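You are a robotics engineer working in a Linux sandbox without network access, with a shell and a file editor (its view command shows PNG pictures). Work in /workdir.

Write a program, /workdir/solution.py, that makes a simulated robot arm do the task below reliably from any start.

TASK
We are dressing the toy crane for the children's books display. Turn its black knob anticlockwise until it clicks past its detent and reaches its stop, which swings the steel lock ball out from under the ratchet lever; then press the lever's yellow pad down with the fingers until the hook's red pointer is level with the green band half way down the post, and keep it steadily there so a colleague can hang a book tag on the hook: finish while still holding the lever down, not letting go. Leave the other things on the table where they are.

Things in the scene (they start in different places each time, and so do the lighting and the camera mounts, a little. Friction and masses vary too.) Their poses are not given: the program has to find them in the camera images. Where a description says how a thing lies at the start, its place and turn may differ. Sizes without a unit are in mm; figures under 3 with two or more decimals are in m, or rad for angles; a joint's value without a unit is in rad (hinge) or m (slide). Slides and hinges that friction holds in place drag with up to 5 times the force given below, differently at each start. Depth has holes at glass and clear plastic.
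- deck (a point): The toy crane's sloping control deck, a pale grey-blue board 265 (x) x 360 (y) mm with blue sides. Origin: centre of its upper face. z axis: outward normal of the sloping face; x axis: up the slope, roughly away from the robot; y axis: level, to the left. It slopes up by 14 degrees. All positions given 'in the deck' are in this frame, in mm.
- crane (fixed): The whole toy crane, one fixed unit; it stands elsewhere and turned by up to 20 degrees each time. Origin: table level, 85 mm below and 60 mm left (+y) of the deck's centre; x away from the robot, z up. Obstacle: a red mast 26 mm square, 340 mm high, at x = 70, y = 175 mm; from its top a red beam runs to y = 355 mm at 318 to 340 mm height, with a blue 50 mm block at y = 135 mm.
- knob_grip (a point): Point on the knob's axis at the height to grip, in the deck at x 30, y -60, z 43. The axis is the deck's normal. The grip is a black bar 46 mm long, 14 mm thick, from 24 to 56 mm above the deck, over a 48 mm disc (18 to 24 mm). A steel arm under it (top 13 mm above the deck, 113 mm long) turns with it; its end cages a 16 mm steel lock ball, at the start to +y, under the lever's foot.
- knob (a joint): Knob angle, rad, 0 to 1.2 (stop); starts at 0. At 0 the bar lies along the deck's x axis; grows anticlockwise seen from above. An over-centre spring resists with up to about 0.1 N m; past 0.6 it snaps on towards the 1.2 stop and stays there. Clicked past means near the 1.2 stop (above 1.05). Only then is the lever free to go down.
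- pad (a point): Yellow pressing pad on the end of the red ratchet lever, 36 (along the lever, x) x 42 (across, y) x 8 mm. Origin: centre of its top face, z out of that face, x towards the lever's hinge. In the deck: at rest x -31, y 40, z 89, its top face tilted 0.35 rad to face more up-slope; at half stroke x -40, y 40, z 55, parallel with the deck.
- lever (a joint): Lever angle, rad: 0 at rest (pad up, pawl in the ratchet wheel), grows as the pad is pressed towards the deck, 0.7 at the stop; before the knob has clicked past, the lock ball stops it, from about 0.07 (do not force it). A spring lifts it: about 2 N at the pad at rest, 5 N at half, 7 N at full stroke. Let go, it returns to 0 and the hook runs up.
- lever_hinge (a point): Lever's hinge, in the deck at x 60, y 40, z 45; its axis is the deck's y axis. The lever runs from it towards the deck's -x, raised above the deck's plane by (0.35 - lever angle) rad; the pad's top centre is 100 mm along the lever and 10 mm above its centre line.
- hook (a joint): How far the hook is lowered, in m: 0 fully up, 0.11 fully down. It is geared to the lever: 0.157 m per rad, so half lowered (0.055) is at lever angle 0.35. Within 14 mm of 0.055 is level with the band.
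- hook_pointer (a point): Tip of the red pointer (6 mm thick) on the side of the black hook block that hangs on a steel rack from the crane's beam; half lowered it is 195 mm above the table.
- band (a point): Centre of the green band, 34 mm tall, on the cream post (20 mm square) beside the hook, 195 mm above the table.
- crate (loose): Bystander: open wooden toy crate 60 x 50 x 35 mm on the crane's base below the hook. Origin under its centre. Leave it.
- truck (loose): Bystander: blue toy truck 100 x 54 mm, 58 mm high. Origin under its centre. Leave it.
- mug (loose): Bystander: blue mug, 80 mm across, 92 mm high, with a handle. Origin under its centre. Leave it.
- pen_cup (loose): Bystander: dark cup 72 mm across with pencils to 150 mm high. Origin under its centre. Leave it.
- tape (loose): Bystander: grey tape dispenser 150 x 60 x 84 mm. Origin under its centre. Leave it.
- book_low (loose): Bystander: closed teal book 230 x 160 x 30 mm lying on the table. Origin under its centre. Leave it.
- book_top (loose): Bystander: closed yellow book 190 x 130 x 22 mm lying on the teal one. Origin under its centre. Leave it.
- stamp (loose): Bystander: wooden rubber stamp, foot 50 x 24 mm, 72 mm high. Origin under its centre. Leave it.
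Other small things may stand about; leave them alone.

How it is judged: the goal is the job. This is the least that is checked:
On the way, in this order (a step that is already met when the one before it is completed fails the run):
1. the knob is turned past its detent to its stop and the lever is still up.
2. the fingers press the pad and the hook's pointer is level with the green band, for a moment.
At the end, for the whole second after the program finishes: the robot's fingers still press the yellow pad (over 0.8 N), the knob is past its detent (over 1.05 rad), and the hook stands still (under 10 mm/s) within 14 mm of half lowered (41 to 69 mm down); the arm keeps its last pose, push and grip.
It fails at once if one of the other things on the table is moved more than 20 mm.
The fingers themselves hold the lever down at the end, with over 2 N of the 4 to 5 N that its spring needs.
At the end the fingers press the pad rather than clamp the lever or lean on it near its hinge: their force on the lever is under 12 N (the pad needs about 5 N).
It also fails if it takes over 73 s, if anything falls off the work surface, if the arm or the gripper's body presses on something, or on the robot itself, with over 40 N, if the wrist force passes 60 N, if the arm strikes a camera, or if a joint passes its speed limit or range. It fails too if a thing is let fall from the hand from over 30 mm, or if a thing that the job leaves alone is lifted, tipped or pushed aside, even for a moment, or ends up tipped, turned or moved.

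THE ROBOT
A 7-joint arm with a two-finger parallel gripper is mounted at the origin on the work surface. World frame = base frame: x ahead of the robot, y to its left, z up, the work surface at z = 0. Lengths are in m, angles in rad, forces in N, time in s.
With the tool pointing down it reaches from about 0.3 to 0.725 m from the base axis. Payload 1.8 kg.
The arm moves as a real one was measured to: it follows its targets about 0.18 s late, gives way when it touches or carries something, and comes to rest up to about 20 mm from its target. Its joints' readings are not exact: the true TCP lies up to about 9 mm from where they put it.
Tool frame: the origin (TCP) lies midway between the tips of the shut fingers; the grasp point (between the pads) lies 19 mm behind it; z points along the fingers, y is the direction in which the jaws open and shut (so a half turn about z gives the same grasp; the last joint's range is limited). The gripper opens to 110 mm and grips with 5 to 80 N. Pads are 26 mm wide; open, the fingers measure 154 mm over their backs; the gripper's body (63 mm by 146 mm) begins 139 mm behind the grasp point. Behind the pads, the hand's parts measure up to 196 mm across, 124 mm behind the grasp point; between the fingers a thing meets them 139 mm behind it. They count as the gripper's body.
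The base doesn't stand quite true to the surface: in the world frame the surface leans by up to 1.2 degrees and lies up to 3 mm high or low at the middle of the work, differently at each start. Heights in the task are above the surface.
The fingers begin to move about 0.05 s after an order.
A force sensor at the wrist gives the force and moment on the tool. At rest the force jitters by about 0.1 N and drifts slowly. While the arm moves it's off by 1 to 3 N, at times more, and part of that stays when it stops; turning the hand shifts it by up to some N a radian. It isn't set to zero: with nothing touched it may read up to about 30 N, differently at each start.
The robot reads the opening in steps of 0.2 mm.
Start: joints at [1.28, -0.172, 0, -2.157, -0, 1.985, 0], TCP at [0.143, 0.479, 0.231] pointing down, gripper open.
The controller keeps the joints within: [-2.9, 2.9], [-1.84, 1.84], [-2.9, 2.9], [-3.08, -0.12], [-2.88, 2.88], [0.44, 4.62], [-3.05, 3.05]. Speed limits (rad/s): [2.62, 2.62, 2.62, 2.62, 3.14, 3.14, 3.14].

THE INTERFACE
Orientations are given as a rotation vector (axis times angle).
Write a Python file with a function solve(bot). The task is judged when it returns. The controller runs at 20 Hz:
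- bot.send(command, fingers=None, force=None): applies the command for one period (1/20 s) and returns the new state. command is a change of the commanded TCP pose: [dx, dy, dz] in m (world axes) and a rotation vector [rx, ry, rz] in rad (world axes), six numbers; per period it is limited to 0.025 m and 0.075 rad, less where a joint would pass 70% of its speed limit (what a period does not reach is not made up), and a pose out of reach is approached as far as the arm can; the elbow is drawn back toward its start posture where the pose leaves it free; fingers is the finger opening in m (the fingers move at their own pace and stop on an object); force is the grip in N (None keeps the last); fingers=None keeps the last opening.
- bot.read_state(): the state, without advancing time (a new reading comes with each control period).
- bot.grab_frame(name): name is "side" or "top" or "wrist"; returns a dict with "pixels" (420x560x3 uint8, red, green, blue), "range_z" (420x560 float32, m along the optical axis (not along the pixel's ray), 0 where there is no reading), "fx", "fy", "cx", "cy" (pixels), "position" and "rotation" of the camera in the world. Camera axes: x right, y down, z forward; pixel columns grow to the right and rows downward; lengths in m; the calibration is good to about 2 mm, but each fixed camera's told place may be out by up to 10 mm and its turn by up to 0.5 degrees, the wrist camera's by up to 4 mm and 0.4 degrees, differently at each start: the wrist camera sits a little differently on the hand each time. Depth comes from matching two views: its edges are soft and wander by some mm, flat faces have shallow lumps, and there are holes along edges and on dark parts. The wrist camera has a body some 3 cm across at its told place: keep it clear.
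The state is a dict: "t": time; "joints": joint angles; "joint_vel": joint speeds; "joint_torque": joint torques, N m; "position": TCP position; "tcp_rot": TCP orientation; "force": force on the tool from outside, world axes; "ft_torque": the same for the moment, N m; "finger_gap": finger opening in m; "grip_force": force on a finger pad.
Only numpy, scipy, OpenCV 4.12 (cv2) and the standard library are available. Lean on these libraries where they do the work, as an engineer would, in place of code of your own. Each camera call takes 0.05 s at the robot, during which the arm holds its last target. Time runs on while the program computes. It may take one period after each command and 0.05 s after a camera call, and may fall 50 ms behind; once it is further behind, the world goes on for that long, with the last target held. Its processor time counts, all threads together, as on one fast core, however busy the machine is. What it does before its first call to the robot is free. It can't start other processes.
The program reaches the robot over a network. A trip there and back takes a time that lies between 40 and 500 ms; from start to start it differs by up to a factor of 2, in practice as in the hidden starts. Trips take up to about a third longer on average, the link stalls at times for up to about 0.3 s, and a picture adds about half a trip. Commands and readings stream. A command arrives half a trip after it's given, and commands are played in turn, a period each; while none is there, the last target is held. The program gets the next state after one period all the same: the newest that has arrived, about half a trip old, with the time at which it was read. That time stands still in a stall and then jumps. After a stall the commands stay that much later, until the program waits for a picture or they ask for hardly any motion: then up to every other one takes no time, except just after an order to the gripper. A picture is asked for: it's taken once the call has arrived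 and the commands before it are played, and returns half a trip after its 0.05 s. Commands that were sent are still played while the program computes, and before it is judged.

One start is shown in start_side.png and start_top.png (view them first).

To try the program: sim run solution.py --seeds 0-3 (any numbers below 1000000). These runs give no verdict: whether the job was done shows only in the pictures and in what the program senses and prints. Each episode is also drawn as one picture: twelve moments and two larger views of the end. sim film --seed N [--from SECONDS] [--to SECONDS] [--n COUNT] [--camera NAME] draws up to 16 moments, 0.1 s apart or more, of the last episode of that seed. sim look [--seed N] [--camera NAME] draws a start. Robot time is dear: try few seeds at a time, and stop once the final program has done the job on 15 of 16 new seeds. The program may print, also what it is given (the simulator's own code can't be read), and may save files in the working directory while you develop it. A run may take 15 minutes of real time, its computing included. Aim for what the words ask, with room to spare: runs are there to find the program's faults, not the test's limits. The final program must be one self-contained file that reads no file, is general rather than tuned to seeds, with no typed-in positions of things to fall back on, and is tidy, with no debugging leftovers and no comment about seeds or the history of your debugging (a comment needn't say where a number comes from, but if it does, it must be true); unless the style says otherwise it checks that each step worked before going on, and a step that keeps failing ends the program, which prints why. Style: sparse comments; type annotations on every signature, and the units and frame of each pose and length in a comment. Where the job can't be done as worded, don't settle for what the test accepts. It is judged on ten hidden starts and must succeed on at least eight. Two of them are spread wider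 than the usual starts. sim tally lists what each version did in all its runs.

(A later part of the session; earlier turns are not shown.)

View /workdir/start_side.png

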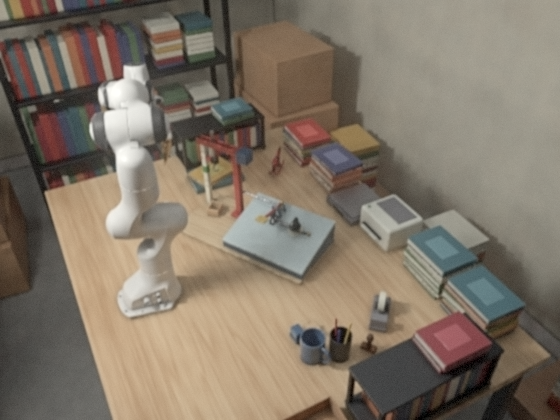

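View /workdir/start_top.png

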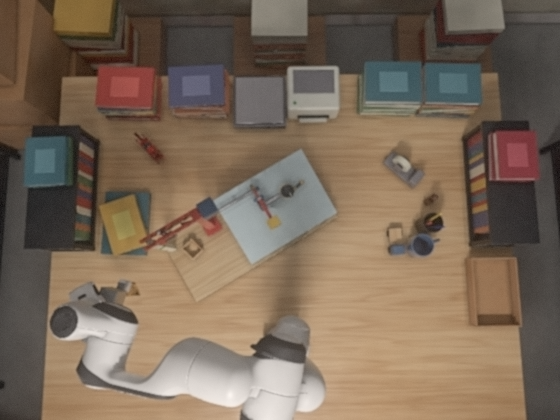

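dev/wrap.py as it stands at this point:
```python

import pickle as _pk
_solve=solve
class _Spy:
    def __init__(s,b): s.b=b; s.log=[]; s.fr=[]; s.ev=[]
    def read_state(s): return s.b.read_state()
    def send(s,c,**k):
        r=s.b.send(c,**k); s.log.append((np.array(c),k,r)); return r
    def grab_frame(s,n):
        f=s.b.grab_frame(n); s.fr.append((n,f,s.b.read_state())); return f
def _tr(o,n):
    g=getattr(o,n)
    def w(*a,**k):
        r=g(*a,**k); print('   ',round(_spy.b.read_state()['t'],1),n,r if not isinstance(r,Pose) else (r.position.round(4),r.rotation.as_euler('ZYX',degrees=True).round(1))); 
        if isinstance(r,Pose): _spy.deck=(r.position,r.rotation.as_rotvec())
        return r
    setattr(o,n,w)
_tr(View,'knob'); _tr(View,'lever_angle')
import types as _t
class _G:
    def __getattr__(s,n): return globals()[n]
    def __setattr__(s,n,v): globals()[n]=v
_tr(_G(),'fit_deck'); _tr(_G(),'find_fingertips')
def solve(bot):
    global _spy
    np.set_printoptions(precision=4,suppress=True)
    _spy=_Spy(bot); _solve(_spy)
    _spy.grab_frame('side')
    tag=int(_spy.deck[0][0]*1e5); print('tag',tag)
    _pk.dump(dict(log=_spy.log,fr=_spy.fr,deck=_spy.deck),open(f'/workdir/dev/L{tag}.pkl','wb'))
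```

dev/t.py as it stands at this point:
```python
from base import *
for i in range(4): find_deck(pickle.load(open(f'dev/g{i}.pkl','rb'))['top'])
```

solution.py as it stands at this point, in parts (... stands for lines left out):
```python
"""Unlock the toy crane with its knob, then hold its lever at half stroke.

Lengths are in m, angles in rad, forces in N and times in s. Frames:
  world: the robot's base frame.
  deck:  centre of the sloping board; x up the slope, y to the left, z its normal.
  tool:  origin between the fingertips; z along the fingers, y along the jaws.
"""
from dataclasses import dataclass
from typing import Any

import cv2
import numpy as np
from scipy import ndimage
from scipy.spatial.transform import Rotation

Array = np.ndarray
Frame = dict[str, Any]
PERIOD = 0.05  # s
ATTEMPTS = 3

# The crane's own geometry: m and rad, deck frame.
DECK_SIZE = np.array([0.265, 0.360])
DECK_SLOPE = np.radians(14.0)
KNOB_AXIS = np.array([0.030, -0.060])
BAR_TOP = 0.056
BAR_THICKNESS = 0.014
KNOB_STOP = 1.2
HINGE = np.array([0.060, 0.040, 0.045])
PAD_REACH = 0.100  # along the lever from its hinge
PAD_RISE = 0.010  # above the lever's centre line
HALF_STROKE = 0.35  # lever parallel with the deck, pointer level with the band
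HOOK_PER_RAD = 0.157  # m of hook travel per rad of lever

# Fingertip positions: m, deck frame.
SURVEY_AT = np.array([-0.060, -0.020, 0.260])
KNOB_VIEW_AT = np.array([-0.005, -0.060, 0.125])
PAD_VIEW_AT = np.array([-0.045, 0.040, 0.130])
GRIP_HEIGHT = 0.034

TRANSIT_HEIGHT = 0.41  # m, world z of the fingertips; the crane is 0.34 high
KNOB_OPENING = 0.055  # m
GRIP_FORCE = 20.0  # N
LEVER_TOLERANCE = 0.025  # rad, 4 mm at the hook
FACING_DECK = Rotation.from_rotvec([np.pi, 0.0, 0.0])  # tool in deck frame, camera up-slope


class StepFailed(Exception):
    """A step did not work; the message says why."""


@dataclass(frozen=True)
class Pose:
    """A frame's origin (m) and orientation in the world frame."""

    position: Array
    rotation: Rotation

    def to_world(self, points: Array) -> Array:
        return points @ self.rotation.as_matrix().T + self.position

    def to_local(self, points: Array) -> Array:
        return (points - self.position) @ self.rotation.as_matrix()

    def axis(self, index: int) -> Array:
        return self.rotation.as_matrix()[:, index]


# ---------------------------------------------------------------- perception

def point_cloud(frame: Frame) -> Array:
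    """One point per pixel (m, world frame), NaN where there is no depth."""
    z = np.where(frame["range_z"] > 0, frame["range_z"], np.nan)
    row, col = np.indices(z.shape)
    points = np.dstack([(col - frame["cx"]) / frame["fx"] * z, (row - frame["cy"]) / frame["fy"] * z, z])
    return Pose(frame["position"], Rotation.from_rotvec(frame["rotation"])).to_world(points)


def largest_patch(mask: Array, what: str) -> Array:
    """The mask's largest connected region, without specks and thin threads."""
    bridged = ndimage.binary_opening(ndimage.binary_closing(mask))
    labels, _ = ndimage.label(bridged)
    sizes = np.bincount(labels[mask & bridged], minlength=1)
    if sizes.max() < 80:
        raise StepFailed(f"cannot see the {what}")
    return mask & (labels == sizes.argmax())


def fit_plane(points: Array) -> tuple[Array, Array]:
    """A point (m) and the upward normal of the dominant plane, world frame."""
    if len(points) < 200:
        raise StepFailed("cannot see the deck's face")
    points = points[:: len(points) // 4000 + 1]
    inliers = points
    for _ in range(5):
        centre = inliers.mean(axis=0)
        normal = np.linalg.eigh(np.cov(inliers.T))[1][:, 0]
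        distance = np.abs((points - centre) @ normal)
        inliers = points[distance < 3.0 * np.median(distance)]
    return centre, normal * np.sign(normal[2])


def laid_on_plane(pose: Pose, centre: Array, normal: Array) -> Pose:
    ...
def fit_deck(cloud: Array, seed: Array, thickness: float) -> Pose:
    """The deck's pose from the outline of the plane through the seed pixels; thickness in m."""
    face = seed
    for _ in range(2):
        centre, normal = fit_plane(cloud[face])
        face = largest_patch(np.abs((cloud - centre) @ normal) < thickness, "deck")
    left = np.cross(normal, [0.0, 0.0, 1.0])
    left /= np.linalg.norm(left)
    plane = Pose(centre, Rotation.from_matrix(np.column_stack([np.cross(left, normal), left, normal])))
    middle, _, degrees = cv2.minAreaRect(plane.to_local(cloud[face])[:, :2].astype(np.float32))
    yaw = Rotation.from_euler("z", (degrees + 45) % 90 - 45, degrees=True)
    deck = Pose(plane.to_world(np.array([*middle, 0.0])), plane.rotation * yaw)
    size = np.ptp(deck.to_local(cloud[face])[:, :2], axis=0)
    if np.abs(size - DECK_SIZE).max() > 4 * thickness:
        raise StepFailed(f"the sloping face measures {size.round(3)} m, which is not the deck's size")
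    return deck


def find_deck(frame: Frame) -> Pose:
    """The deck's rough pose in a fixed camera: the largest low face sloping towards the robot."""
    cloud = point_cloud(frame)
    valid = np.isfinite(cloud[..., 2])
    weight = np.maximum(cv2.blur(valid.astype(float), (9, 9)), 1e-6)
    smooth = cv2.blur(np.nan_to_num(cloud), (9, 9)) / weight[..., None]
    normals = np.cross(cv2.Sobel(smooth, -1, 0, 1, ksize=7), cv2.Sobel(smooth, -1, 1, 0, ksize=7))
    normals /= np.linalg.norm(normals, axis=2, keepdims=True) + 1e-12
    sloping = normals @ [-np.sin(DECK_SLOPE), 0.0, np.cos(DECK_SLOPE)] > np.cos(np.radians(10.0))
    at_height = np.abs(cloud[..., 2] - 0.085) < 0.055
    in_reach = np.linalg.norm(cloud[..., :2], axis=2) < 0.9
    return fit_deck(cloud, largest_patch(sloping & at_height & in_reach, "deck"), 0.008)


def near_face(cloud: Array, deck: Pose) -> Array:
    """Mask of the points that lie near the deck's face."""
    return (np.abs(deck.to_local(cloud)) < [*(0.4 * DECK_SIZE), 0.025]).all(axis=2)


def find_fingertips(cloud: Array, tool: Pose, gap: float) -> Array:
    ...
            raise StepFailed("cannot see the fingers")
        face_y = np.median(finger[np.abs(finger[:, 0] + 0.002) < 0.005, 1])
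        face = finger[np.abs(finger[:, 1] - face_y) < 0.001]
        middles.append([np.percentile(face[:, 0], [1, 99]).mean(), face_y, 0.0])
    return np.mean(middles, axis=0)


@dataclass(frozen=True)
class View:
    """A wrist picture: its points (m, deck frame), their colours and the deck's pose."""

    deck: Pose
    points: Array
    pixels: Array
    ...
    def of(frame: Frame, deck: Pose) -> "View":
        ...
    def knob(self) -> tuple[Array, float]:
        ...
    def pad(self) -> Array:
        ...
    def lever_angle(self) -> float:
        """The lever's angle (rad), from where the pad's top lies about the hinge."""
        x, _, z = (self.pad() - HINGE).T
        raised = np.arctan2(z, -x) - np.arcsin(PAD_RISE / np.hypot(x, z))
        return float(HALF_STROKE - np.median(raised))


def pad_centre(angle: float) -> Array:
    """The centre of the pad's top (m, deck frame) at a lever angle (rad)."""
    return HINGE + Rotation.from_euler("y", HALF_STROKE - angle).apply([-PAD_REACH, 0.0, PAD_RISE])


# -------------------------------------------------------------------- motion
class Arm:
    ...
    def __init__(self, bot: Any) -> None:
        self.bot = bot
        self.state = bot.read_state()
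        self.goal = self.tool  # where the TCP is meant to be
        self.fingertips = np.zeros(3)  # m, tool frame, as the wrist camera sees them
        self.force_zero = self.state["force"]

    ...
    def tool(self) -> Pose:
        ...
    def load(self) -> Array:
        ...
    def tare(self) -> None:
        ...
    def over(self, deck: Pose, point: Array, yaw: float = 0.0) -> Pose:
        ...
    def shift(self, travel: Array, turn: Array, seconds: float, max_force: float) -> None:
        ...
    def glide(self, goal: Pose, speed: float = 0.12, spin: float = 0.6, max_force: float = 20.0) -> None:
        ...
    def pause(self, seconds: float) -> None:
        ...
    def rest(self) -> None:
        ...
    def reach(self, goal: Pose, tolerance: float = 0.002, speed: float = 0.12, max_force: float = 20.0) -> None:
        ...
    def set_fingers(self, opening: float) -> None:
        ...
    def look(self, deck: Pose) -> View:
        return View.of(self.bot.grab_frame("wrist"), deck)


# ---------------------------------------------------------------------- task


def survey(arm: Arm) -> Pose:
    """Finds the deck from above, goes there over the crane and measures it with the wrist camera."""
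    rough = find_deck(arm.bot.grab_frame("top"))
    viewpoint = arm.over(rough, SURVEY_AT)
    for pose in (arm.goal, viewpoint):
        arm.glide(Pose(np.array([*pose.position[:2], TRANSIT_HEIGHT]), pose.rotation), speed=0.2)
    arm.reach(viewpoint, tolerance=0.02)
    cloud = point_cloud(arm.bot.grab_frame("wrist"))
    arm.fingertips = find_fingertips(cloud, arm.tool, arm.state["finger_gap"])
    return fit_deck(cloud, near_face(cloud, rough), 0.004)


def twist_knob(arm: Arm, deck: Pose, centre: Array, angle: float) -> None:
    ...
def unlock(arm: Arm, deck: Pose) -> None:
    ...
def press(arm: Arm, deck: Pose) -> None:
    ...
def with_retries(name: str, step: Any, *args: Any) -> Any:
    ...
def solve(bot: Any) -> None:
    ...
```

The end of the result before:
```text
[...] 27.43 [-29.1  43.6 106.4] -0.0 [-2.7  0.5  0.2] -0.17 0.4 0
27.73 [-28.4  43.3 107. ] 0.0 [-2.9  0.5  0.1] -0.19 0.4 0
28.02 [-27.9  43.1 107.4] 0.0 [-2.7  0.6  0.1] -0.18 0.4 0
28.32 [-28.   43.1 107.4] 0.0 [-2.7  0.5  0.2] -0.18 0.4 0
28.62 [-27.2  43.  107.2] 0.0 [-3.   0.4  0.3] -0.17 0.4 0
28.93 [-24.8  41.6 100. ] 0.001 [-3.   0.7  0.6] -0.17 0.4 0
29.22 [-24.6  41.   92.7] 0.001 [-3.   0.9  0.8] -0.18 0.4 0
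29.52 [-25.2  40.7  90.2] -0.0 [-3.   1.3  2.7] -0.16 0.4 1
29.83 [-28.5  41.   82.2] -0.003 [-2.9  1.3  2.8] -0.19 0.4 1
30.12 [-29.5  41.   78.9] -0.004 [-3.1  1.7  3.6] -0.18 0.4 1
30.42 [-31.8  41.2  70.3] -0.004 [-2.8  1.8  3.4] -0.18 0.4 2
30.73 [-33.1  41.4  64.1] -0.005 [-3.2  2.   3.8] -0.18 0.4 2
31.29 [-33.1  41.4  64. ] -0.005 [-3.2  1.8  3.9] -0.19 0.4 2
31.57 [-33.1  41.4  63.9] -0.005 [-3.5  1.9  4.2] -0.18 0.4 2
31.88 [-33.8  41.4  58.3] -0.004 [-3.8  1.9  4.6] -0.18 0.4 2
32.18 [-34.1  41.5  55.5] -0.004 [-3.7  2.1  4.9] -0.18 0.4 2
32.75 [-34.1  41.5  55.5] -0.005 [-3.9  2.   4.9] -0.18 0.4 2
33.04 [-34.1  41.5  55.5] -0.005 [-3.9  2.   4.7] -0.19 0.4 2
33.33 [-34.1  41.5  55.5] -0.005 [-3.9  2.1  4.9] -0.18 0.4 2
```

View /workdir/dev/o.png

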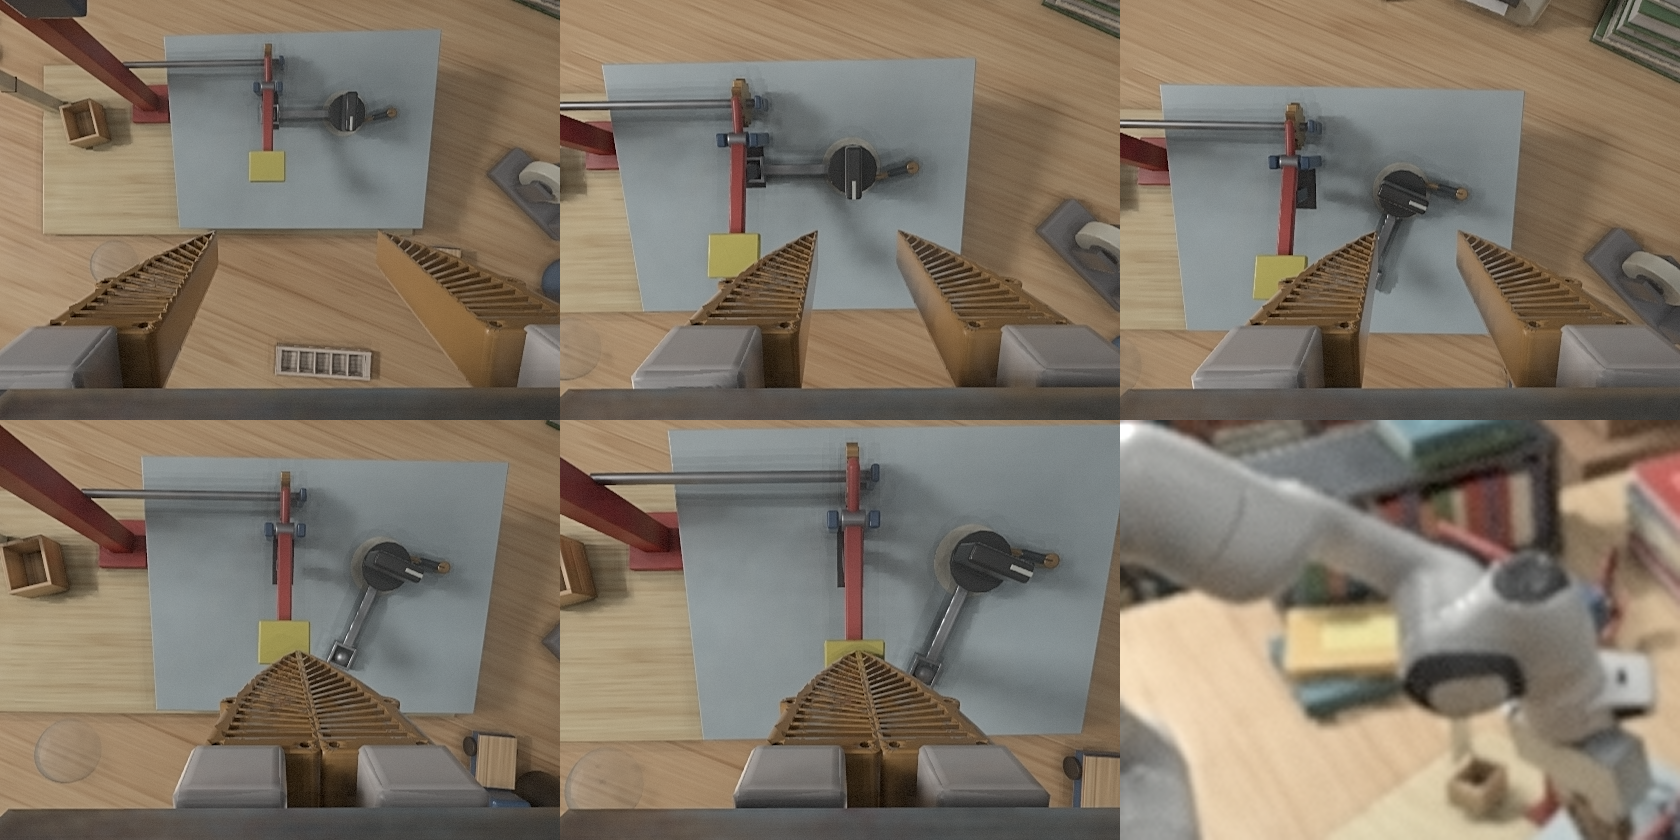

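```bash
cd /workdir; cat > dev/ed.py <<'E'
s=open('solution.py').read()
def rep(a,b):
    global s
    assert s.count(a)==1,a
    s=s.replace(a,b)
def between(a,b,new):
    global s
    i=s.index(a); j=s.index(b,i) if b else len(s)
    s=s[:i]+new+s[j:]
rep("from dataclasses import dataclass\n","from collections.abc import Callable\nfrom dataclasses import dataclass\n")
rep("SURVEY_AT = np.array([-0.060, -0.020, 0.260])","SURVEY_AT = np.array([-0.030, -0.020, 0.240])")
rep("PAD_VIEW_AT = np.array([-0.045, 0.040, 0.130])","PAD_VIEW_AT = np.array([-0.035, 0.040, 0.130])")
rep("KNOB_STOP = 1.2\n","KNOB_STOP = 1.2\nKNOB_CLICKED = 1.1\n")
rep("LEVER_TOLERANCE = 0.025  # rad, 4 mm at the hook\n","MAX_PRESS = 11.0  # N\nLEVER_TOLERANCE = 0.025  # rad, 4 mm at the hook\nPAD_TOLERANCE = 0.006  # m, fingertips from the pad's centre\n")
between("def largest_patch","def fit_plane",'''def main_patch(mask: Array, seed: Array, what: str) -> Array:
    """The mask's connected region that holds most seed pixels, without specks and thin threads."""
    bridged = ndimage.binary_opening(ndimage.binary_closing(mask))
    labels, _ = ndimage.label(bridged)
    votes = np.bincount(labels[seed & bridged], minlength=1)
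    if votes.max() < 80:
        raise StepFailed(f"cannot see the {what}")
    return mask & (labels == votes.argmax())


''')
rep('largest_patch(np.abs((cloud - centre) @ normal) < thickness, "deck")','main_patch(np.abs((cloud - centre) @ normal) < thickness, seed, "deck")')
rep('''    return fit_deck(cloud, largest_patch(sloping & at_height & in_reach, "deck"), 0.008)''','''    candidates = sloping & at_height & in_reach
    return fit_deck(cloud, main_patch(candidates, candidates, "deck"), 0.008)''')
rep("0.025]).all(axis=2)","0.035]).all(axis=2)")
between("@dataclass(frozen=True)\nclass View","def pad_centre",'''def find_knob(points: Array) -> tuple[Array, float]:
    """The bar's centre (m, deck x and y) and the knob's angle (rad), from points in the deck frame."""
    around_axis = np.linalg.norm(points[..., :2] - KNOB_AXIS, axis=2) < 0.040
    at_top = around_axis & (np.abs(points[..., 2] - BAR_TOP) < 0.004)
    top = points[main_patch(at_top, at_top, "knob")][:, :2]
    centre, size, _ = cv2.minAreaRect(top.astype(np.float32))
    if not (0.038 < max(size) < 0.054 and min(size) < 0.022):
        raise StepFailed(f"the knob's top measures {np.round(size, 3)} m, which is not the bar's size")
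    along = np.linalg.eigh(np.cov(top.T))[1][:, 1]
    return np.array(centre), float((np.arctan2(along[1], along[0]) + 1.0) % np.pi - 1.0)


@dataclass(frozen=True)
class View:
    """A close wrist picture: the deck's pose, its points (m, deck frame) and the knob's angle (rad)."""

    deck: Pose
    points: Array
    knob_angle: float

    @staticmethod
    def of(frame: Frame, deck: Pose) -> "View":
        """Registers the deck anew on its face and knob, as the joints' error changes with the posture."""
        cloud = point_cloud(frame)
        deck = laid_on_plane(deck, *fit_plane(cloud[near_face(cloud, deck)]))
        centre, knob_angle = find_knob(deck.to_local(cloud))
        deck = Pose(deck.to_world(np.array([*(centre - KNOB_AXIS), 0.0])), deck.rotation)
        return View(deck, deck.to_local(cloud), knob_angle)

    def lever_angle(self) -> float:
        """The lever's angle (rad), from the slope of its top between the hinge and the pad."""
        x, y, z = (self.points - HINGE).reshape(-1, 3).T
        on_lever = (np.abs(y) < 0.003) & (x < -0.020) & (np.hypot(x, z) < 0.074) & (z > 0.45 * x)
        if on_lever.sum() < 100:
            raise StepFailed("cannot see the lever")
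        profile_mm = 1000 * np.column_stack([-x[on_lever], z[on_lever]]).astype(np.float32)
        run, rise = cv2.fitLine(profile_mm, cv2.DIST_HUBER, 0, 0.01, 0.001).ravel()[:2]
        return float(HALF_STROKE - np.arctan(rise / run))


''')
between("def survey","",'''def survey(arm: Arm, rough: Pose) -> Pose:
    """Goes over the crane to the deck and measures it, and the fingertips, with the wrist camera."""
    viewpoint = arm.over(rough, SURVEY_AT)
    for pose in (arm.goal, viewpoint):
        arm.glide(Pose(np.array([*pose.position[:2], TRANSIT_HEIGHT]), pose.rotation), speed=0.2)
    arm.reach(viewpoint, tolerance=0.02)
    cloud = point_cloud(arm.bot.grab_frame("wrist"))
    arm.fingertips = find_fingertips(cloud, arm.tool, arm.state["finger_gap"])
    return fit_deck(cloud, near_face(cloud, rough), 0.004)


def twist_knob(arm: Arm, deck: Pose, angle: float) -> None:
    """Grips the bar, turns it from its present angle (rad) to the stop and lets go."""
    above = np.array([*KNOB_AXIS, BAR_TOP + 0.018])  # m, deck frame
    grip = np.array([*KNOB_AXIS, GRIP_HEIGHT])  # m, deck frame
    arm.reach(arm.over(deck, above, angle))
    arm.tare()
    try:
        arm.reach(arm.over(deck, grip, angle), speed=0.04, max_force=10.0)
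        arm.set_fingers(0.0)
        arm.rest()
        if abs(arm.state["finger_gap"] - BAR_THICKNESS) > 0.007:
            raise StepFailed(f"the fingers closed to {arm.state['finger_gap'] * 1000:.0f} mm, not on the bar")
        arm.glide(arm.over(deck, grip, KNOB_STOP), spin=0.45, max_force=25.0)
        arm.rest()
    finally:
        arm.set_fingers(KNOB_OPENING)
        arm.rest()
        arm.glide(arm.goal.shifted(0.06 * deck.axis(2)), speed=0.08, max_force=np.inf)


def view_knob(arm: Arm, deck: Pose) -> View:
    arm.reach(arm.over(deck, KNOB_VIEW_AT), tolerance=0.02)
    return arm.look(deck)


def unlock(arm: Arm, deck: Pose) -> None:
    """Turns the knob to its stop and sees that it stays there."""
    arm.set_fingers(KNOB_OPENING)
    view = view_knob(arm, deck)
    if view.knob_angle < KNOB_CLICKED:
        twist_knob(arm, view.deck, view.knob_angle)
        view = view_knob(arm, deck)
    if view.knob_angle < KNOB_CLICKED:
        raise StepFailed(f"the knob is at {view.knob_angle:.2f} rad, short of its stop")
    print(f"knob at {view.knob_angle:.2f} rad")


def hold_half_stroke(arm: Arm, deck: Pose) -> float:
    """Trims the push until two looks in a row show half stroke; returns the lever's angle (rad)."""
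    was_level = False
    for _ in range(10):
        arm.rest()
        view = arm.look(deck)
        angle = view.lever_angle()
        tips = view.deck.to_local(arm.tool.to_world(arm.fingertips))
        off_centre = (pad_centre(angle) - tips)[:2]  # m, deck x and y
        level = abs(angle - HALF_STROKE) < LEVER_TOLERANCE and np.linalg.norm(off_centre) < PAD_TOLERANCE
        if level and was_level:
            return angle
        was_level = level
        if not level:
            trim = np.clip([*(0.7 * off_centre), PAD_REACH * (angle - HALF_STROKE)], -0.01, 0.01)
            arm.glide(arm.goal.shifted(deck.rotation.apply(trim)), speed=0.02, max_force=MAX_PRESS)
    raise StepFailed(f"the lever will not settle at half stroke: it is at {angle:.2f} rad")


def press(arm: Arm, deck: Pose) -> None:
    """Presses the pad along its arc with the shut fingers and keeps it at half stroke."""
    arm.set_fingers(0.0)
    arm.reach(arm.over(deck, PAD_VIEW_AT), tolerance=0.02)
    deck = arm.look(deck).deck
    arm.reach(arm.over(deck, pad_centre(0.0) + [0.0, 0.0, 0.018]))
    arm.tare()
    for angle in np.linspace(0.0, HALF_STROKE, 3):
        arm.glide(arm.over(deck, pad_centre(angle)), speed=0.025, max_force=MAX_PRESS)
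    angle = hold_half_stroke(arm, deck)
    push = arm.load @ deck.axis(2)
    if not 2.0 < push < MAX_PRESS:
        raise StepFailed(f"the fingers press the pad with {push:.1f} N")
    print(f"holding the pad with {push:.1f} N, hook {angle * HOOK_PER_RAD * 1000:.0f} mm down")


def with_retries(name: str, step: Callable[[], Any]) -> Any:
    for attempt in range(1, ATTEMPTS + 1):
        try:
            return step()
        except StepFailed as reason:
            print(f"{name}, attempt {attempt}: {reason}")
    raise StepFailed(f"{name} kept failing")


def solve(bot: Any) -> None:
    cv2.setNumThreads(1)
    arm = Arm(bot)
    try:
        rough = with_retries("finding the deck", lambda: find_deck(bot.grab_frame("top")))
        deck = with_retries("measuring the deck", lambda: survey(arm, rough))
        with_retries("turning the knob", lambda: unlock(arm, deck))
        with_retries("pressing the pad", lambda: press(arm, deck))
    except StepFailed as reason:
        print(f"stopped: {reason}")
''')
rep('''    def axis(self''','''    def shifted(self, travel: Array) -> "Pose":
        return Pose(self.position + travel, self.rotation)

    def axis(self''')
rep('''        self.bot = bot
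''','''        self.bot = bot
''')
open('solution.py','w').write(s)
w=open('dev/wrap.py').read()
w=w.replace("_tr(View,'knob'); _tr(View,'lever_angle')",'''def _pad(self,px):
    q=self.points-HINGE; r=np.hypot(q[...,0],q[...,2])
    m=(abs(r-.1)<.028)&(abs(q[...,1])<.035)&(self.points[...,2]>.015)&(cv2.inRange(cv2.cvtColor(px,cv2.COLOR_RGB2HSV),(22,70,50),(40,255,255))>0)
    x,y,z=q[m].T
    return round(.35-np.median(np.arctan2(z,-x)-np.arcsin(.01/np.hypot(x,z))),3),int(m.sum())
_look=Arm.look
def _l(self,deck):
    v=_look(self,deck)
    try: la=round(v.lever_angle(),3)
    except StepFailed: la=None
    print('   ',round(self.state['t'],1),'knob',round(v.knob_angle,3),'lever',la,'pad',*_pad(v,_spy.fr[-1][1]['pixels']),'tips',(v.deck.to_local(self.tool.to_world(self.fingertips))*1e3).round(1),'dshift',(deck.to_local(v.deck.position)*1e3).round(1),'load',deck.rotation.inv().apply(self.load).round(1))
    return v
Arm.look=_l''')
open('dev/wrap.py','w').write(w)
E
python3 dev/ed.py; python3 - <<'E'
import pickle,solution as S
for i in range(4): print(S.find_deck(pickle.load(open(f'dev/g{i}.pkl','rb'))['top']).position)
E
cat solution.py dev/wrap.py > dev/r.py; sim run dev/r.py --seeds 2-5; sim run dev/r.py --seeds 0
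```

```text
[ 0.50101222 -0.07370308  0.07910986]
[ 0.57978523 -0.16770981  0.08448671]
[ 0.56294289 -0.00483796  0.09210046]
[ 0.5518378  -0.1022      0.09222035]
seed 2: ran (36.34 s, 0.32 s of it while the program computed)
  peaks (forces smoothed over 0.04 s; joint_speed as a share of its limit): {'wrist_N': 8.47, 'joint_speed': 0.3}
  printed:
        0.3 fit_deck (array([ 0.5629, -0.0048,  0.0921]), array([  8.2, -14.6,   0.9]))
        6.8 find_fingertips [-0.0043  0.0013  0.    ]
        6.8 fit_deck (array([ 0.557 , -0.0207,  0.0875]), array([  8.8, -14.8,  -0.4]))
        8.6 knob -0.002 lever 0.004 pad 0.004 1927 tips [-10.9 -62.6 122.9] dshift [-0.9  2.6 -1.2] load [-1.1 -0.6  0.2]
        23.5 knob 1.211 lever 0.001 pad 0.005 1313 tips [  7.5 -65.2 119.6] dshift [-1.2  3.  -1.4] load [0.1 0.2 0.1]
    knob at 1.21 rad
        25.6 knob 1.201 lever -0.006 pad 0.002 940 tips [-27.3  34.4 124.9] dshift [0.3 5.3 0.7] load [ 0.1  0.  -0. ]
        32.0 knob 1.212 lever 0.259 pad 0.262 646 tips [-36.7  38.8  63.6] dshift [-0.1  1.7 -0.2] load [-1.3  0.8  3.7]
        33.5 knob 1.21 lever 0.342 pad 0.341 614 tips [-38.   38.9  55.5] dshift [-0.2  1.9 -0.3] load [-1.5  0.6  4.6]
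        34.5 knob 1.207 lever 0.341 pad 0.342 617 tips [-38.2  38.9  55.4] dshift [ 0.1  1.9 -0.3] load [-1.5  0.5  4.5]
    holding the pad with 4.5 N, hook 54 mm down
    tag 55697
seed 3: ran (38.33 s, 0.3 s of it while the program computed)
  peaks (forces smoothed over 0.04 s; joint_speed as a share of its limit): {'wrist_N': 5.03, 'joint_speed': 0.3}
  printed:
        0.2 fit_deck (array([ 0.5798, -0.1677,  0.0845]), array([ 13.3, -15.1,  -0. ]))
        7.2 find_fingertips [-0.0012  0.0006  0.    ]
        7.2 fit_deck (array([ 0.5819, -0.1713,  0.0883]), array([ 13.9, -15.1,  -1. ]))
        9.2 knob -0.0 lever 0.005 pad 0.01 312 tips [-13.4 -59.  122.7] dshift [ 0.9  2.  -0.6] load [-0.1 -0.8 -0.1]
        23.9 knob 1.196 lever -0.006 pad 0.01 299 tips [  5.1 -69.4 118.7] dshift [ 0.6  2.  -0.7] load [0.6 0.1 0.4]
    knob at 1.20 rad
        25.9 knob 1.209 lever -0.007 pad 0.006 329 tips [-33.6  36.7 126.4] dshift [2.7 4.2 0.6] load [ 0.5 -0.1  0.4]
        33.0 knob 1.2 lever 0.208 pad 0.217 279 tips [-38.5  37.4  66.6] dshift [ 0.8  1.  -0.2] load [-0.5  1.1  3.2]
        34.5 knob 1.205 lever 0.297 pad 0.305 188 tips [-40.   37.7  57.4] dshift [ 0.8  1.  -0.3] load [-1.1  0.8  3.9]
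        35.7 knob 1.209 lever 0.338 pad 0.347 161 tips [-40.6  37.4  53. ] dshift [ 1.   1.6 -0.3] load [-1.8  0.4  4.6]
        36.6 knob 1.198 lever 0.341 pad 0.348 150 tips [-40.4  37.6  53.1] dshift [ 0.8  1.3 -0.3] load [-1.8  0.3  4.6]
    holding the pad with 4.6 N, hook 53 mm down
    tag 58192
seed 4: ran (35.76 s, 0.21 s of it while the program computed)
  peaks (forces smoothed over 0.04 s; joint_speed as a share of its limit): {'wrist_N': 7.02, 'joint_speed': 0.3}
  printed:
        0.2 fit_deck (array([ 0.5648, -0.0723,  0.0791]), array([  1.1, -13.2,  -0.4]))
        7.0 find_fingertips [-0.0009  0.0005  0.    ]
        7.1 fit_deck (array([ 0.583 , -0.0852,  0.0877]), array([  2.3, -13.8,  -1.2]))
        9.1 knob -0.003 lever 0.008 pad 0.002 1785 tips [-11.1 -61.1 123.1] dshift [-1.4  1.5 -0.9] load [ 0.   2.3 -0.3]
        23.5 knob 1.198 lever -0.003 pad 0.003 1144 tips [  7.4 -64.  119.1] dshift [-1.3  1.4 -0.9] load [-0.1 -0.4  0. ]
    knob at 1.20 rad
        25.5 knob 1.215 lever -0.002 pad 0.0 915 tips [-29.9  37.  125.4] dshift [1.  4.  0.6] load [-0.  -0.4  0. ]
        31.7 knob 1.216 lever 0.279 pad 0.287 254 tips [-37.   38.9  64.4] dshift [-0.1  1.4 -0.1] load [-1.4  0.5  4.1]
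        32.9 knob 1.212 lever 0.34 pad 0.343 360 tips [-37.7  38.8  58.5] dshift [-0.2  1.7 -0.2] load [-1.5  0.6  4.6]
        33.8 knob 1.206 lever 0.342 pad 0.344 358 tips [-37.9  38.7  58.5] dshift [-0.   1.8 -0.2] load [-1.5  0.6  4.6]
    holding the pad with 4.6 N, hook 54 mm down
    tag 58302
seed 5: ran (37.5 s, 0.24 s of it while the program computed)
  peaks (forces smoothed over 0.04 s; joint_speed as a share of its limit): {'wrist_N': 7.53, 'joint_speed': 0.3}
  printed:
        0.5 fit_deck (array([ 0.5951, -0.083 ,  0.0789]), array([  2.4, -13.9,   1.3]))
        7.4 find_fingertips [0.0015 0.0015 0.    ]
        7.4 fit_deck (array([ 0.6074, -0.0948,  0.0849]), array([  3. , -14.5,  -0. ]))
        9.4 knob -0.0 lever -0.0 pad 0.003 1824 tips [-11.9 -61.9 122.8] dshift [-0.6  2.3 -0.8] load [ 1.1 -0.6  0.1]
        24.6 knob 1.201 lever -0.005 pad 0.002 1358 tips [  7.6 -67.9 119.2] dshift [-1.2  2.6 -0.8] load [-0.3 -0.1  0.1]
    knob at 1.20 rad
        26.9 knob 1.195 lever 0.001 pad -0.001 1077 tips [-30.1  37.3 125.6] dshift [0.6 4.1 0.9] load [0.  0.1 0.1]
        33.1 knob 1.2 lever 0.266 pad 0.268 713 tips [-38.8  39.   64.7] dshift [0.1 1.9 0. ] load [-0.8  0.8  3.7]
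        34.6 knob 1.211 lever 0.336 pad 0.339 706 tips [-39.8  38.6  57.1] dshift [ 0.1  2.4 -0. ] load [-1.4  0.6  4.4]
        35.5 knob 1.212 lever 0.341 pad 0.34 709 tips [-39.9  38.6  57.1] dshift [ 0.2  2.4 -0. ] load [-1.4  0.8  4.4]
    holding the pad with 4.4 N, hook 53 mm down
    tag 60744
seed 2 drawn, picture: /workdir/pics/film_12_2.png
seed 3 drawn, picture: /workdir/pics/film_12_3.png
seed 4 drawn, picture: /workdir/pics/film_12_4.png
seed 5 drawn, picture: /workdir/pics/film_12_5.png
4 run
seed 0: ran (38.03 s, 0.47 s of it while the program computed)
  peaks (forces smoothed over 0.04 s; joint_speed as a share of its limit): {'wrist_N': 4.89, 'joint_speed': 0.3}
  printed:
        0.3 fit_deck (array([ 0.5518, -0.1022,  0.0922]), array([-20.2, -14. ,   1. ]))
        7.1 find_fingertips [-0.0039  0.0016  0.    ]
        7.2 fit_deck (array([ 0.553 , -0.1117,  0.0915]), array([-19.3, -14.6,   0.2]))
        9.0 knob 0.016 lever 0.0 pad 0.001 1939 tips [ -7.5 -62.7 122.5] dshift [-2.5  0.6 -0.6] load [ 4.9 -3.9  0. ]
        23.8 knob 1.193 lever -0.0 pad 0.003 1204 tips [  7.9 -59.8 119.5] dshift [-2.4  0.3 -0.8] load [0.2 0.2 0.3]
    knob at 1.19 rad
        26.4 knob 1.206 lever 0.002 pad 0.0 772 tips [-24.9  41.9 124.4] dshift [-0.6  3.3 -0.1] load [0.2 0.  0.4]
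        33.3 knob 1.215 lever 0.252 pad 0.252 614 tips [-36.6  39.4  63.5] dshift [-0.6  1.3 -0.1] load [-1.1  0.1  3.9]
        35.0 knob 1.203 lever 0.336 pad 0.339 626 tips [-38.1  39.3  54.5] dshift [-0.5  1.5 -0.2] load [-1.4  0.   4.6]
        36.0 knob 1.205 lever 0.336 pad 0.339 615 tips [-37.8  39.2  54.6] dshift [-0.8  1.7 -0.2] load [-1.5 -0.1  4.7]
    holding the pad with 4.7 N, hook 53 mm down
    tag 55300
seed 0 drawn, picture: /workdir/pics/film_13_0.png
1 run
```

```bash
cd /workdir; cat > dev/t4.py <<'E'
import sys,pickle; sys.path.insert(0,'.')
import solution as S, numpy as np, cv2
from scipy.spatial.transform import Rotation as R
a=[];b=[]
for t in sys.argv[1:]:
    d=pickle.load(open(f'dev/L{t}.pkl','rb')); deck=S.Pose(d['deck'][0],R.from_rotvec(d['deck'][1]))
    f=d['fr'][-1][1]; p=deck.to_world(np.array([.07,.39,.0]))+[0,0,.09]
    q=S.Pose(f['position'],R.from_rotvec(f['rotation'])).to_local(p); u=int(q[0]/q[2]*f['fx']+f['cx']); v=int(q[1]/q[2]*f['fy']+f['cy'])
    a.append(cv2.resize(f['pixels'][v-45:v+45,u-35:u+35,::-1],None,fx=5,fy=5,interpolation=cv2.INTER_CUBIC))
    b.append(cv2.resize(d['fr'][-2][1]['pixels'][:,100:520,::-1],(350,350)))
cv2.imwrite('dev/o.png',np.vstack([np.hstack(a),np.hstack(b)]))
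E
python3 dev/t4.py 55697 58192 58302 60744 55300
```

View /workdir/dev/o.png

View /workdir/pics/film_13_0.png

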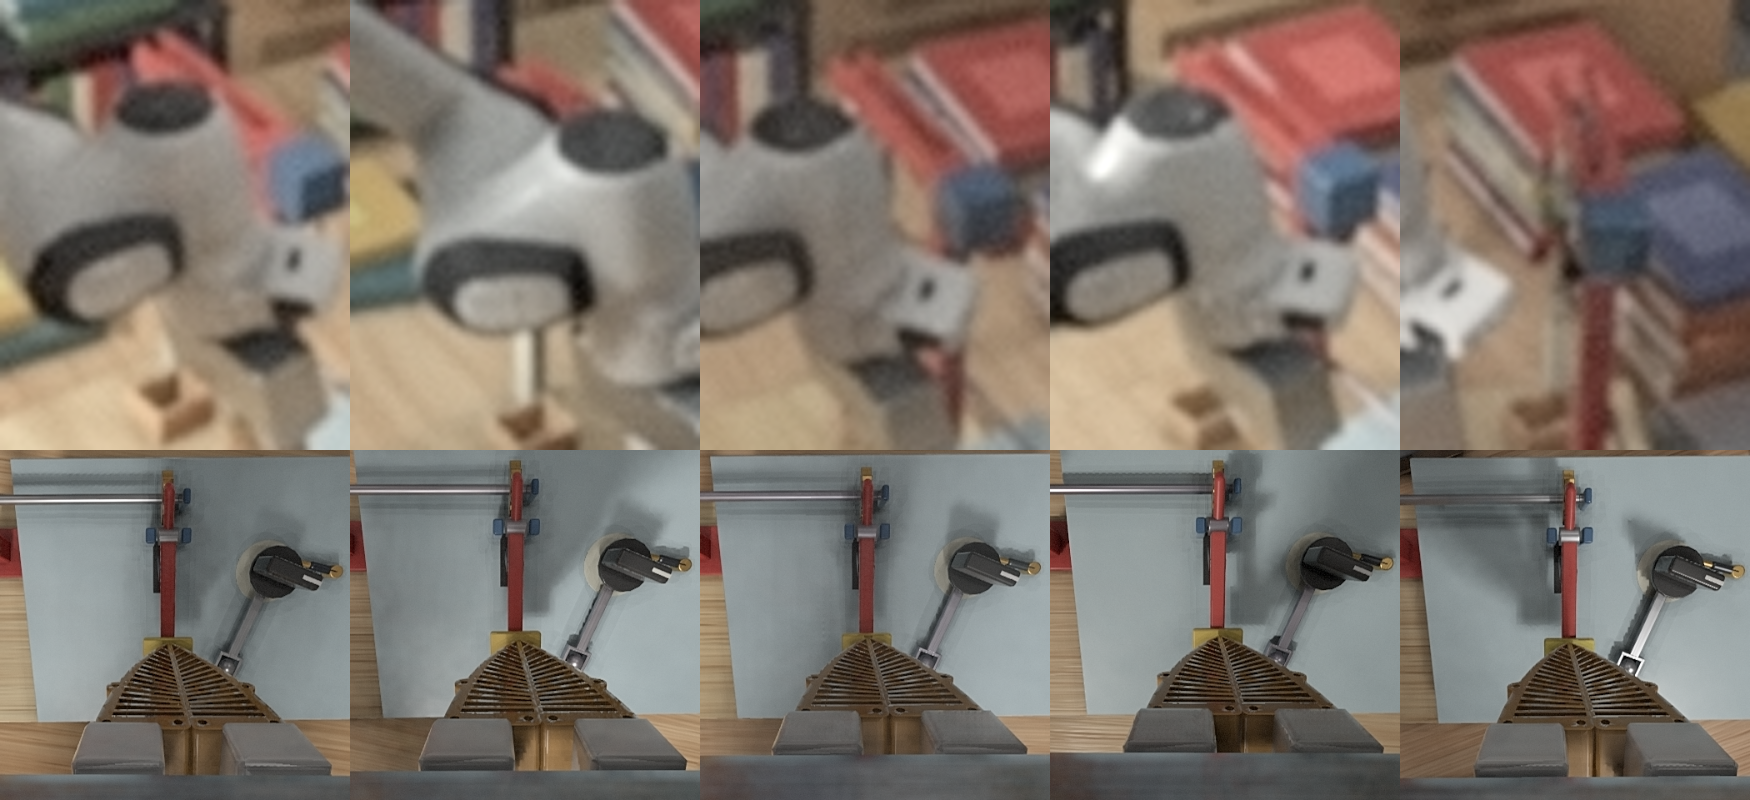

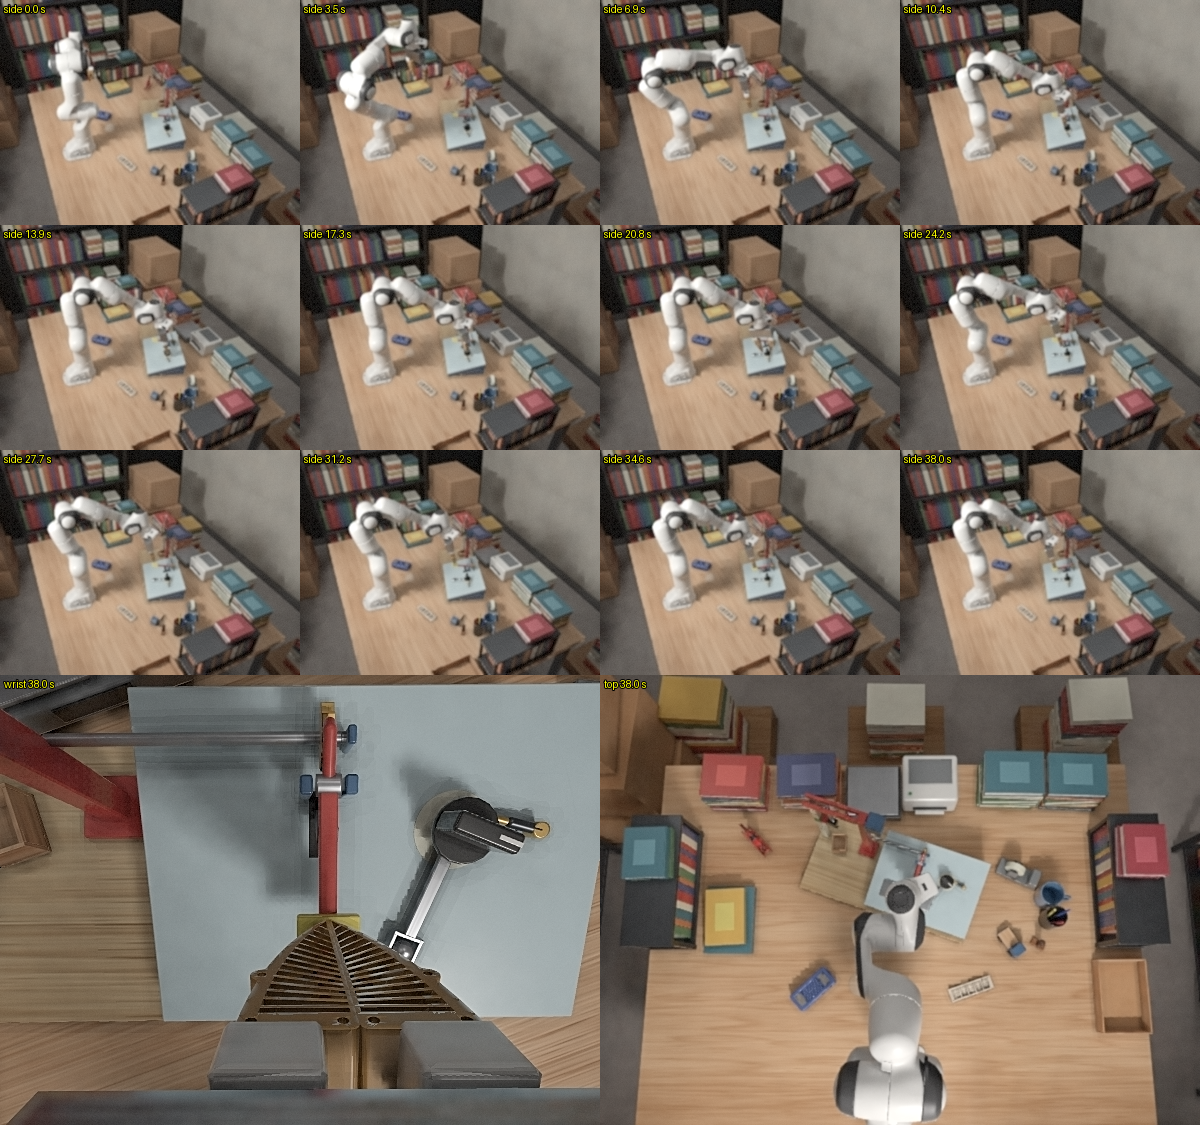

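```bash
cd /workdir; sed -n 1,60p solution.py; sed -n 195,290p solution.py; python3 -m pyflakes solution.py 2>&1 | head -3; sim run solution.py --seeds 100-107
```

```text
"""Unlock the toy crane with its knob, then hold its lever at half stroke.

Lengths are in m, angles in rad, forces in N and times in s. Frames:
  world: the robot's base frame.
  deck:  centre of the sloping board; x up the slope, y to the left, z its normal.
  tool:  origin between the fingertips; z along the fingers, y along the jaws.
"""
from collections.abc import Callable
from dataclasses import dataclass
from typing import Any

import cv2
import numpy as np
from scipy import ndimage
from scipy.spatial.transform import Rotation

Array = np.ndarray
Frame = dict[str, Any]

PERIOD = 0.05  # s
ATTEMPTS = 3

# The crane's own geometry: m and rad, deck frame.
DECK_SIZE = np.array([0.265, 0.360])
DECK_SLOPE = np.radians(14.0)
KNOB_AXIS = np.array([0.030, -0.060])
BAR_TOP = 0.056
BAR_THICKNESS = 0.014
KNOB_STOP = 1.2
KNOB_CLICKED = 1.1
HINGE = np.array([0.060, 0.040, 0.045])
PAD_REACH = 0.100  # along the lever from its hinge
PAD_RISE = 0.010  # above the lever's centre line
HALF_STROKE = 0.35  # lever parallel with the deck, pointer level with the band
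HOOK_PER_RAD = 0.157  # m of hook travel per rad of lever

# Fingertip positions: m, deck frame.
SURVEY_AT = np.array([-0.030, -0.020, 0.240])
KNOB_VIEW_AT = np.array([-0.005, -0.060, 0.125])
PAD_VIEW_AT = np.array([-0.035, 0.040, 0.130])
GRIP_HEIGHT = 0.034

TRANSIT_HEIGHT = 0.41  # m, world z of the fingertips; the crane is 0.34 high
KNOB_OPENING = 0.055  # m
GRIP_FORCE = 20.0  # N
MAX_PRESS = 11.0  # N
LEVER_TOLERANCE = 0.025  # rad, 4 mm at the hook
PAD_TOLERANCE = 0.006  # m, fingertips from the pad's centre
FACING_DECK = Rotation.from_rotvec([np.pi, 0.0, 0.0])  # tool in deck frame, camera up-slope


class StepFailed(Exception):
    """A step did not work; the message says why."""


@dataclass(frozen=True)
class Pose:
    """A frame's origin (m) and orientation in the world frame."""

    position: Array
        centre, knob_angle = find_knob(deck.to_local(cloud))
        deck = Pose(deck.to_world(np.array([*(centre - KNOB_AXIS), 0.0])), deck.rotation)
        return View(deck, deck.to_local(cloud), knob_angle)

    def lever_angle(self) -> float:
        """The lever's angle (rad), from the slope of its top between the hinge and the pad."""
        x, y, z = (self.points - HINGE).reshape(-1, 3).T
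        on_lever = (np.abs(y) < 0.003) & (x < -0.020) & (np.hypot(x, z) < 0.074) & (z > 0.45 * x)
        if on_lever.sum() < 100:
            raise StepFailed("cannot see the lever")
        profile_mm = 1000 * np.column_stack([-x[on_lever], z[on_lever]]).astype(np.float32)
        run, rise = cv2.fitLine(profile_mm, cv2.DIST_HUBER, 0, 0.01, 0.001).ravel()[:2]
        return float(HALF_STROKE - np.arctan(rise / run))


def pad_centre(angle: float) -> Array:
    """The centre of the pad's top (m, deck frame) at a lever angle (rad)."""
    return HINGE + Rotation.from_euler("y", HALF_STROKE - angle).apply([-PAD_REACH, 0.0, PAD_RISE])


# -------------------------------------------------------------------- motion


class Arm:
    """Streams smooth moves and trims away the arm's standing error."""

    def __init__(self, bot: Any) -> None:
        self.bot = bot
        self.state = bot.read_state()
        self.goal = self.tool  # where the TCP is meant to be
        self.fingertips = np.zeros(3)  # m, tool frame, as the wrist camera sees them
        self.force_zero = self.state["force"]

    @property
    def tool(self) -> Pose:
        return Pose(self.state["position"], Rotation.from_rotvec(self.state["tcp_rot"]))

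    @property
    def load(self) -> Array:
        """The contact force on the tool (N, world frame)."""
        return self.state["force"] - self.force_zero

    def tare(self) -> None:
        self.force_zero = self.state["force"]

    def over(self, deck: Pose, point: Array, yaw: float = 0.0) -> Pose:
        """The TCP pose with the fingertips at a point (m, deck frame), turned by yaw (rad)."""
        rotation = deck.rotation * Rotation.from_euler("z", yaw) * FACING_DECK
        return Pose(deck.to_world(point) - rotation.apply(self.fingertips), rotation)

    def shift(self, travel: Array, turn: Array, seconds: float, max_force: float) -> None:
        """Moves the target by travel (m) and turn (rad), world frame; backs off above max_force (N)."""
        twist = np.concatenate([travel, turn])
        progress = (1 - np.cos(np.linspace(0.0, np.pi, int(np.ceil(seconds / PERIOD)) + 1))) / 2
        for before, after in zip(progress, progress[1:]):
            self.state = self.bot.send(twist * (after - before))
            force = np.linalg.norm(self.load)
            if force > max_force:
                self.shift(-before * travel, -before * turn, max(seconds / 2, 0.3), np.inf)
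                raise StepFailed(f"the hand met {force:.0f} N of resistance")

    def glide(self, goal: Pose, speed: float = 0.12, spin: float = 0.6, max_force: float = 20.0) -> None:
        """Moves to the goal at a mean speed (m/s) and spin (rad/s), at most."""
        travel = goal.position - self.goal.position
        turn = (goal.rotation * self.goal.rotation.inv()).as_rotvec()
        seconds = max(np.linalg.norm(travel) / speed, np.linalg.norm(turn) / spin, 0.3)
        self.shift(travel, turn, seconds, max_force)
        self.goal = goal

    def pause(self, seconds: float) -> None:
        for _ in range(round(seconds / PERIOD)):
            self.state = self.bot.send(np.zeros(6))

    def rest(self) -> None:
        """Waits until the late readings show the arm and the fingers standing still."""
        self.pause(0.45)
        for _ in range(15):
            before = self.state
            self.pause(0.2)
            moved = np.linalg.norm(self.state["position"] - before["position"])
            moved += abs(self.state["finger_gap"] - before["finger_gap"])
            if self.state["t"] - before["t"] > 0.14 and moved < 0.0006:
                return

    def reach(self, goal: Pose, tolerance: float = 0.002, speed: float = 0.12, max_force: float = 20.0) -> None:
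        """Moves to the goal, then corrects until within the tolerance (m)."""
        self.glide(goal, speed, max_force=max_force)
        for corrections_left in range(4, -1, -1):
            self.rest()
            travel = goal.position - self.tool.position
            turn = (goal.rotation * self.tool.rotation.inv()).as_rotvec()
            error = max(np.linalg.norm(travel), 0.1 * np.linalg.norm(turn))
            if error < tolerance or error > 0.04 or not corrections_left:
                break
            self.shift(travel, turn, 0.3, max_force)
        if error > tolerance + 0.004:
seed 100: ran (35.34 s, 0.07 s of it while the program computed)
  peaks (forces smoothed over 0.04 s; joint_speed as a share of its limit): {'wrist_N': 6.91, 'joint_speed': 0.29}
  printed:
    knob at 1.21 rad
    holding the pad with 4.2 N, hook 51 mm down
seed 101: ran (36.37 s)
  peaks (forces smoothed over 0.04 s; joint_speed as a share of its limit): {'wrist_N': 7.02, 'joint_speed': 0.29}
  printed:
    knob at 1.19 rad
    holding the pad with 4.6 N, hook 52 mm down
seed 102: ran (35.01 s)
  peaks (forces smoothed over 0.04 s; joint_speed as a share of its limit): {'wrist_N': 9.45, 'joint_speed': 0.3}
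  printed:
    knob at 1.20 rad
    holding the pad with 4.4 N, hook 53 mm down
seed 103: ran (33.57 s)
  peaks (forces smoothed over 0.04 s; joint_speed as a share of its limit): {'wrist_N': 7.1, 'joint_speed': 0.29}
  printed:
    knob at 1.23 rad
    holding the pad with 4.3 N, hook 53 mm down
seed 104: ran (34.57 s)
  peaks (forces smoothed over 0.04 s; joint_speed as a share of its limit): {'wrist_N': 8.55, 'joint_speed': 0.3}
  printed:
    knob at 1.20 rad
    holding the pad with 4.5 N, hook 53 mm down
seed 105: ran (36.88 s)
  peaks (forces smoothed over 0.04 s; joint_speed as a share of its limit): {'wrist_N': 4.76, 'joint_speed': 0.3}
  printed:
    knob at 1.20 rad
    holding the pad with 4.5 N, hook 54 mm down
seed 106: ran (36.36 s)
  peaks (forces smoothed over 0.04 s; joint_speed as a share of its limit): {'wrist_N': 7.54, 'joint_speed': 0.28}
  printed:
    knob at 1.20 rad
    holding the pad with 4.8 N, hook 54 mm down
seed 107: ran (39.22 s, 0.1 s of it while the program computed)
  peaks (forces smoothed over 0.04 s; joint_speed as a share of its limit): {'wrist_N': 8.5, 'joint_speed': 0.3}
  printed:
    knob at 1.19 rad
    holding the pad with 4.5 N, hook 52 mm down
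seed 100 drawn, picture: /workdir/pics/film_21_100.png
seed 101 drawn, picture: /workdir/pics/film_21_101.png
seed 102 drawn, picture: /workdir/pics/film_21_102.png
seed 103 drawn, picture: /workdir/pics/film_21_103.png
seed 104 drawn, picture: /workdir/pics/film_21_104.png
seed 105 drawn, picture: /workdir/pics/film_21_105.png
seed 106 drawn, picture: /workdir/pics/film_21_106.png
seed 107 drawn, picture: /workdir/pics/film_21_107.png
8 run
```

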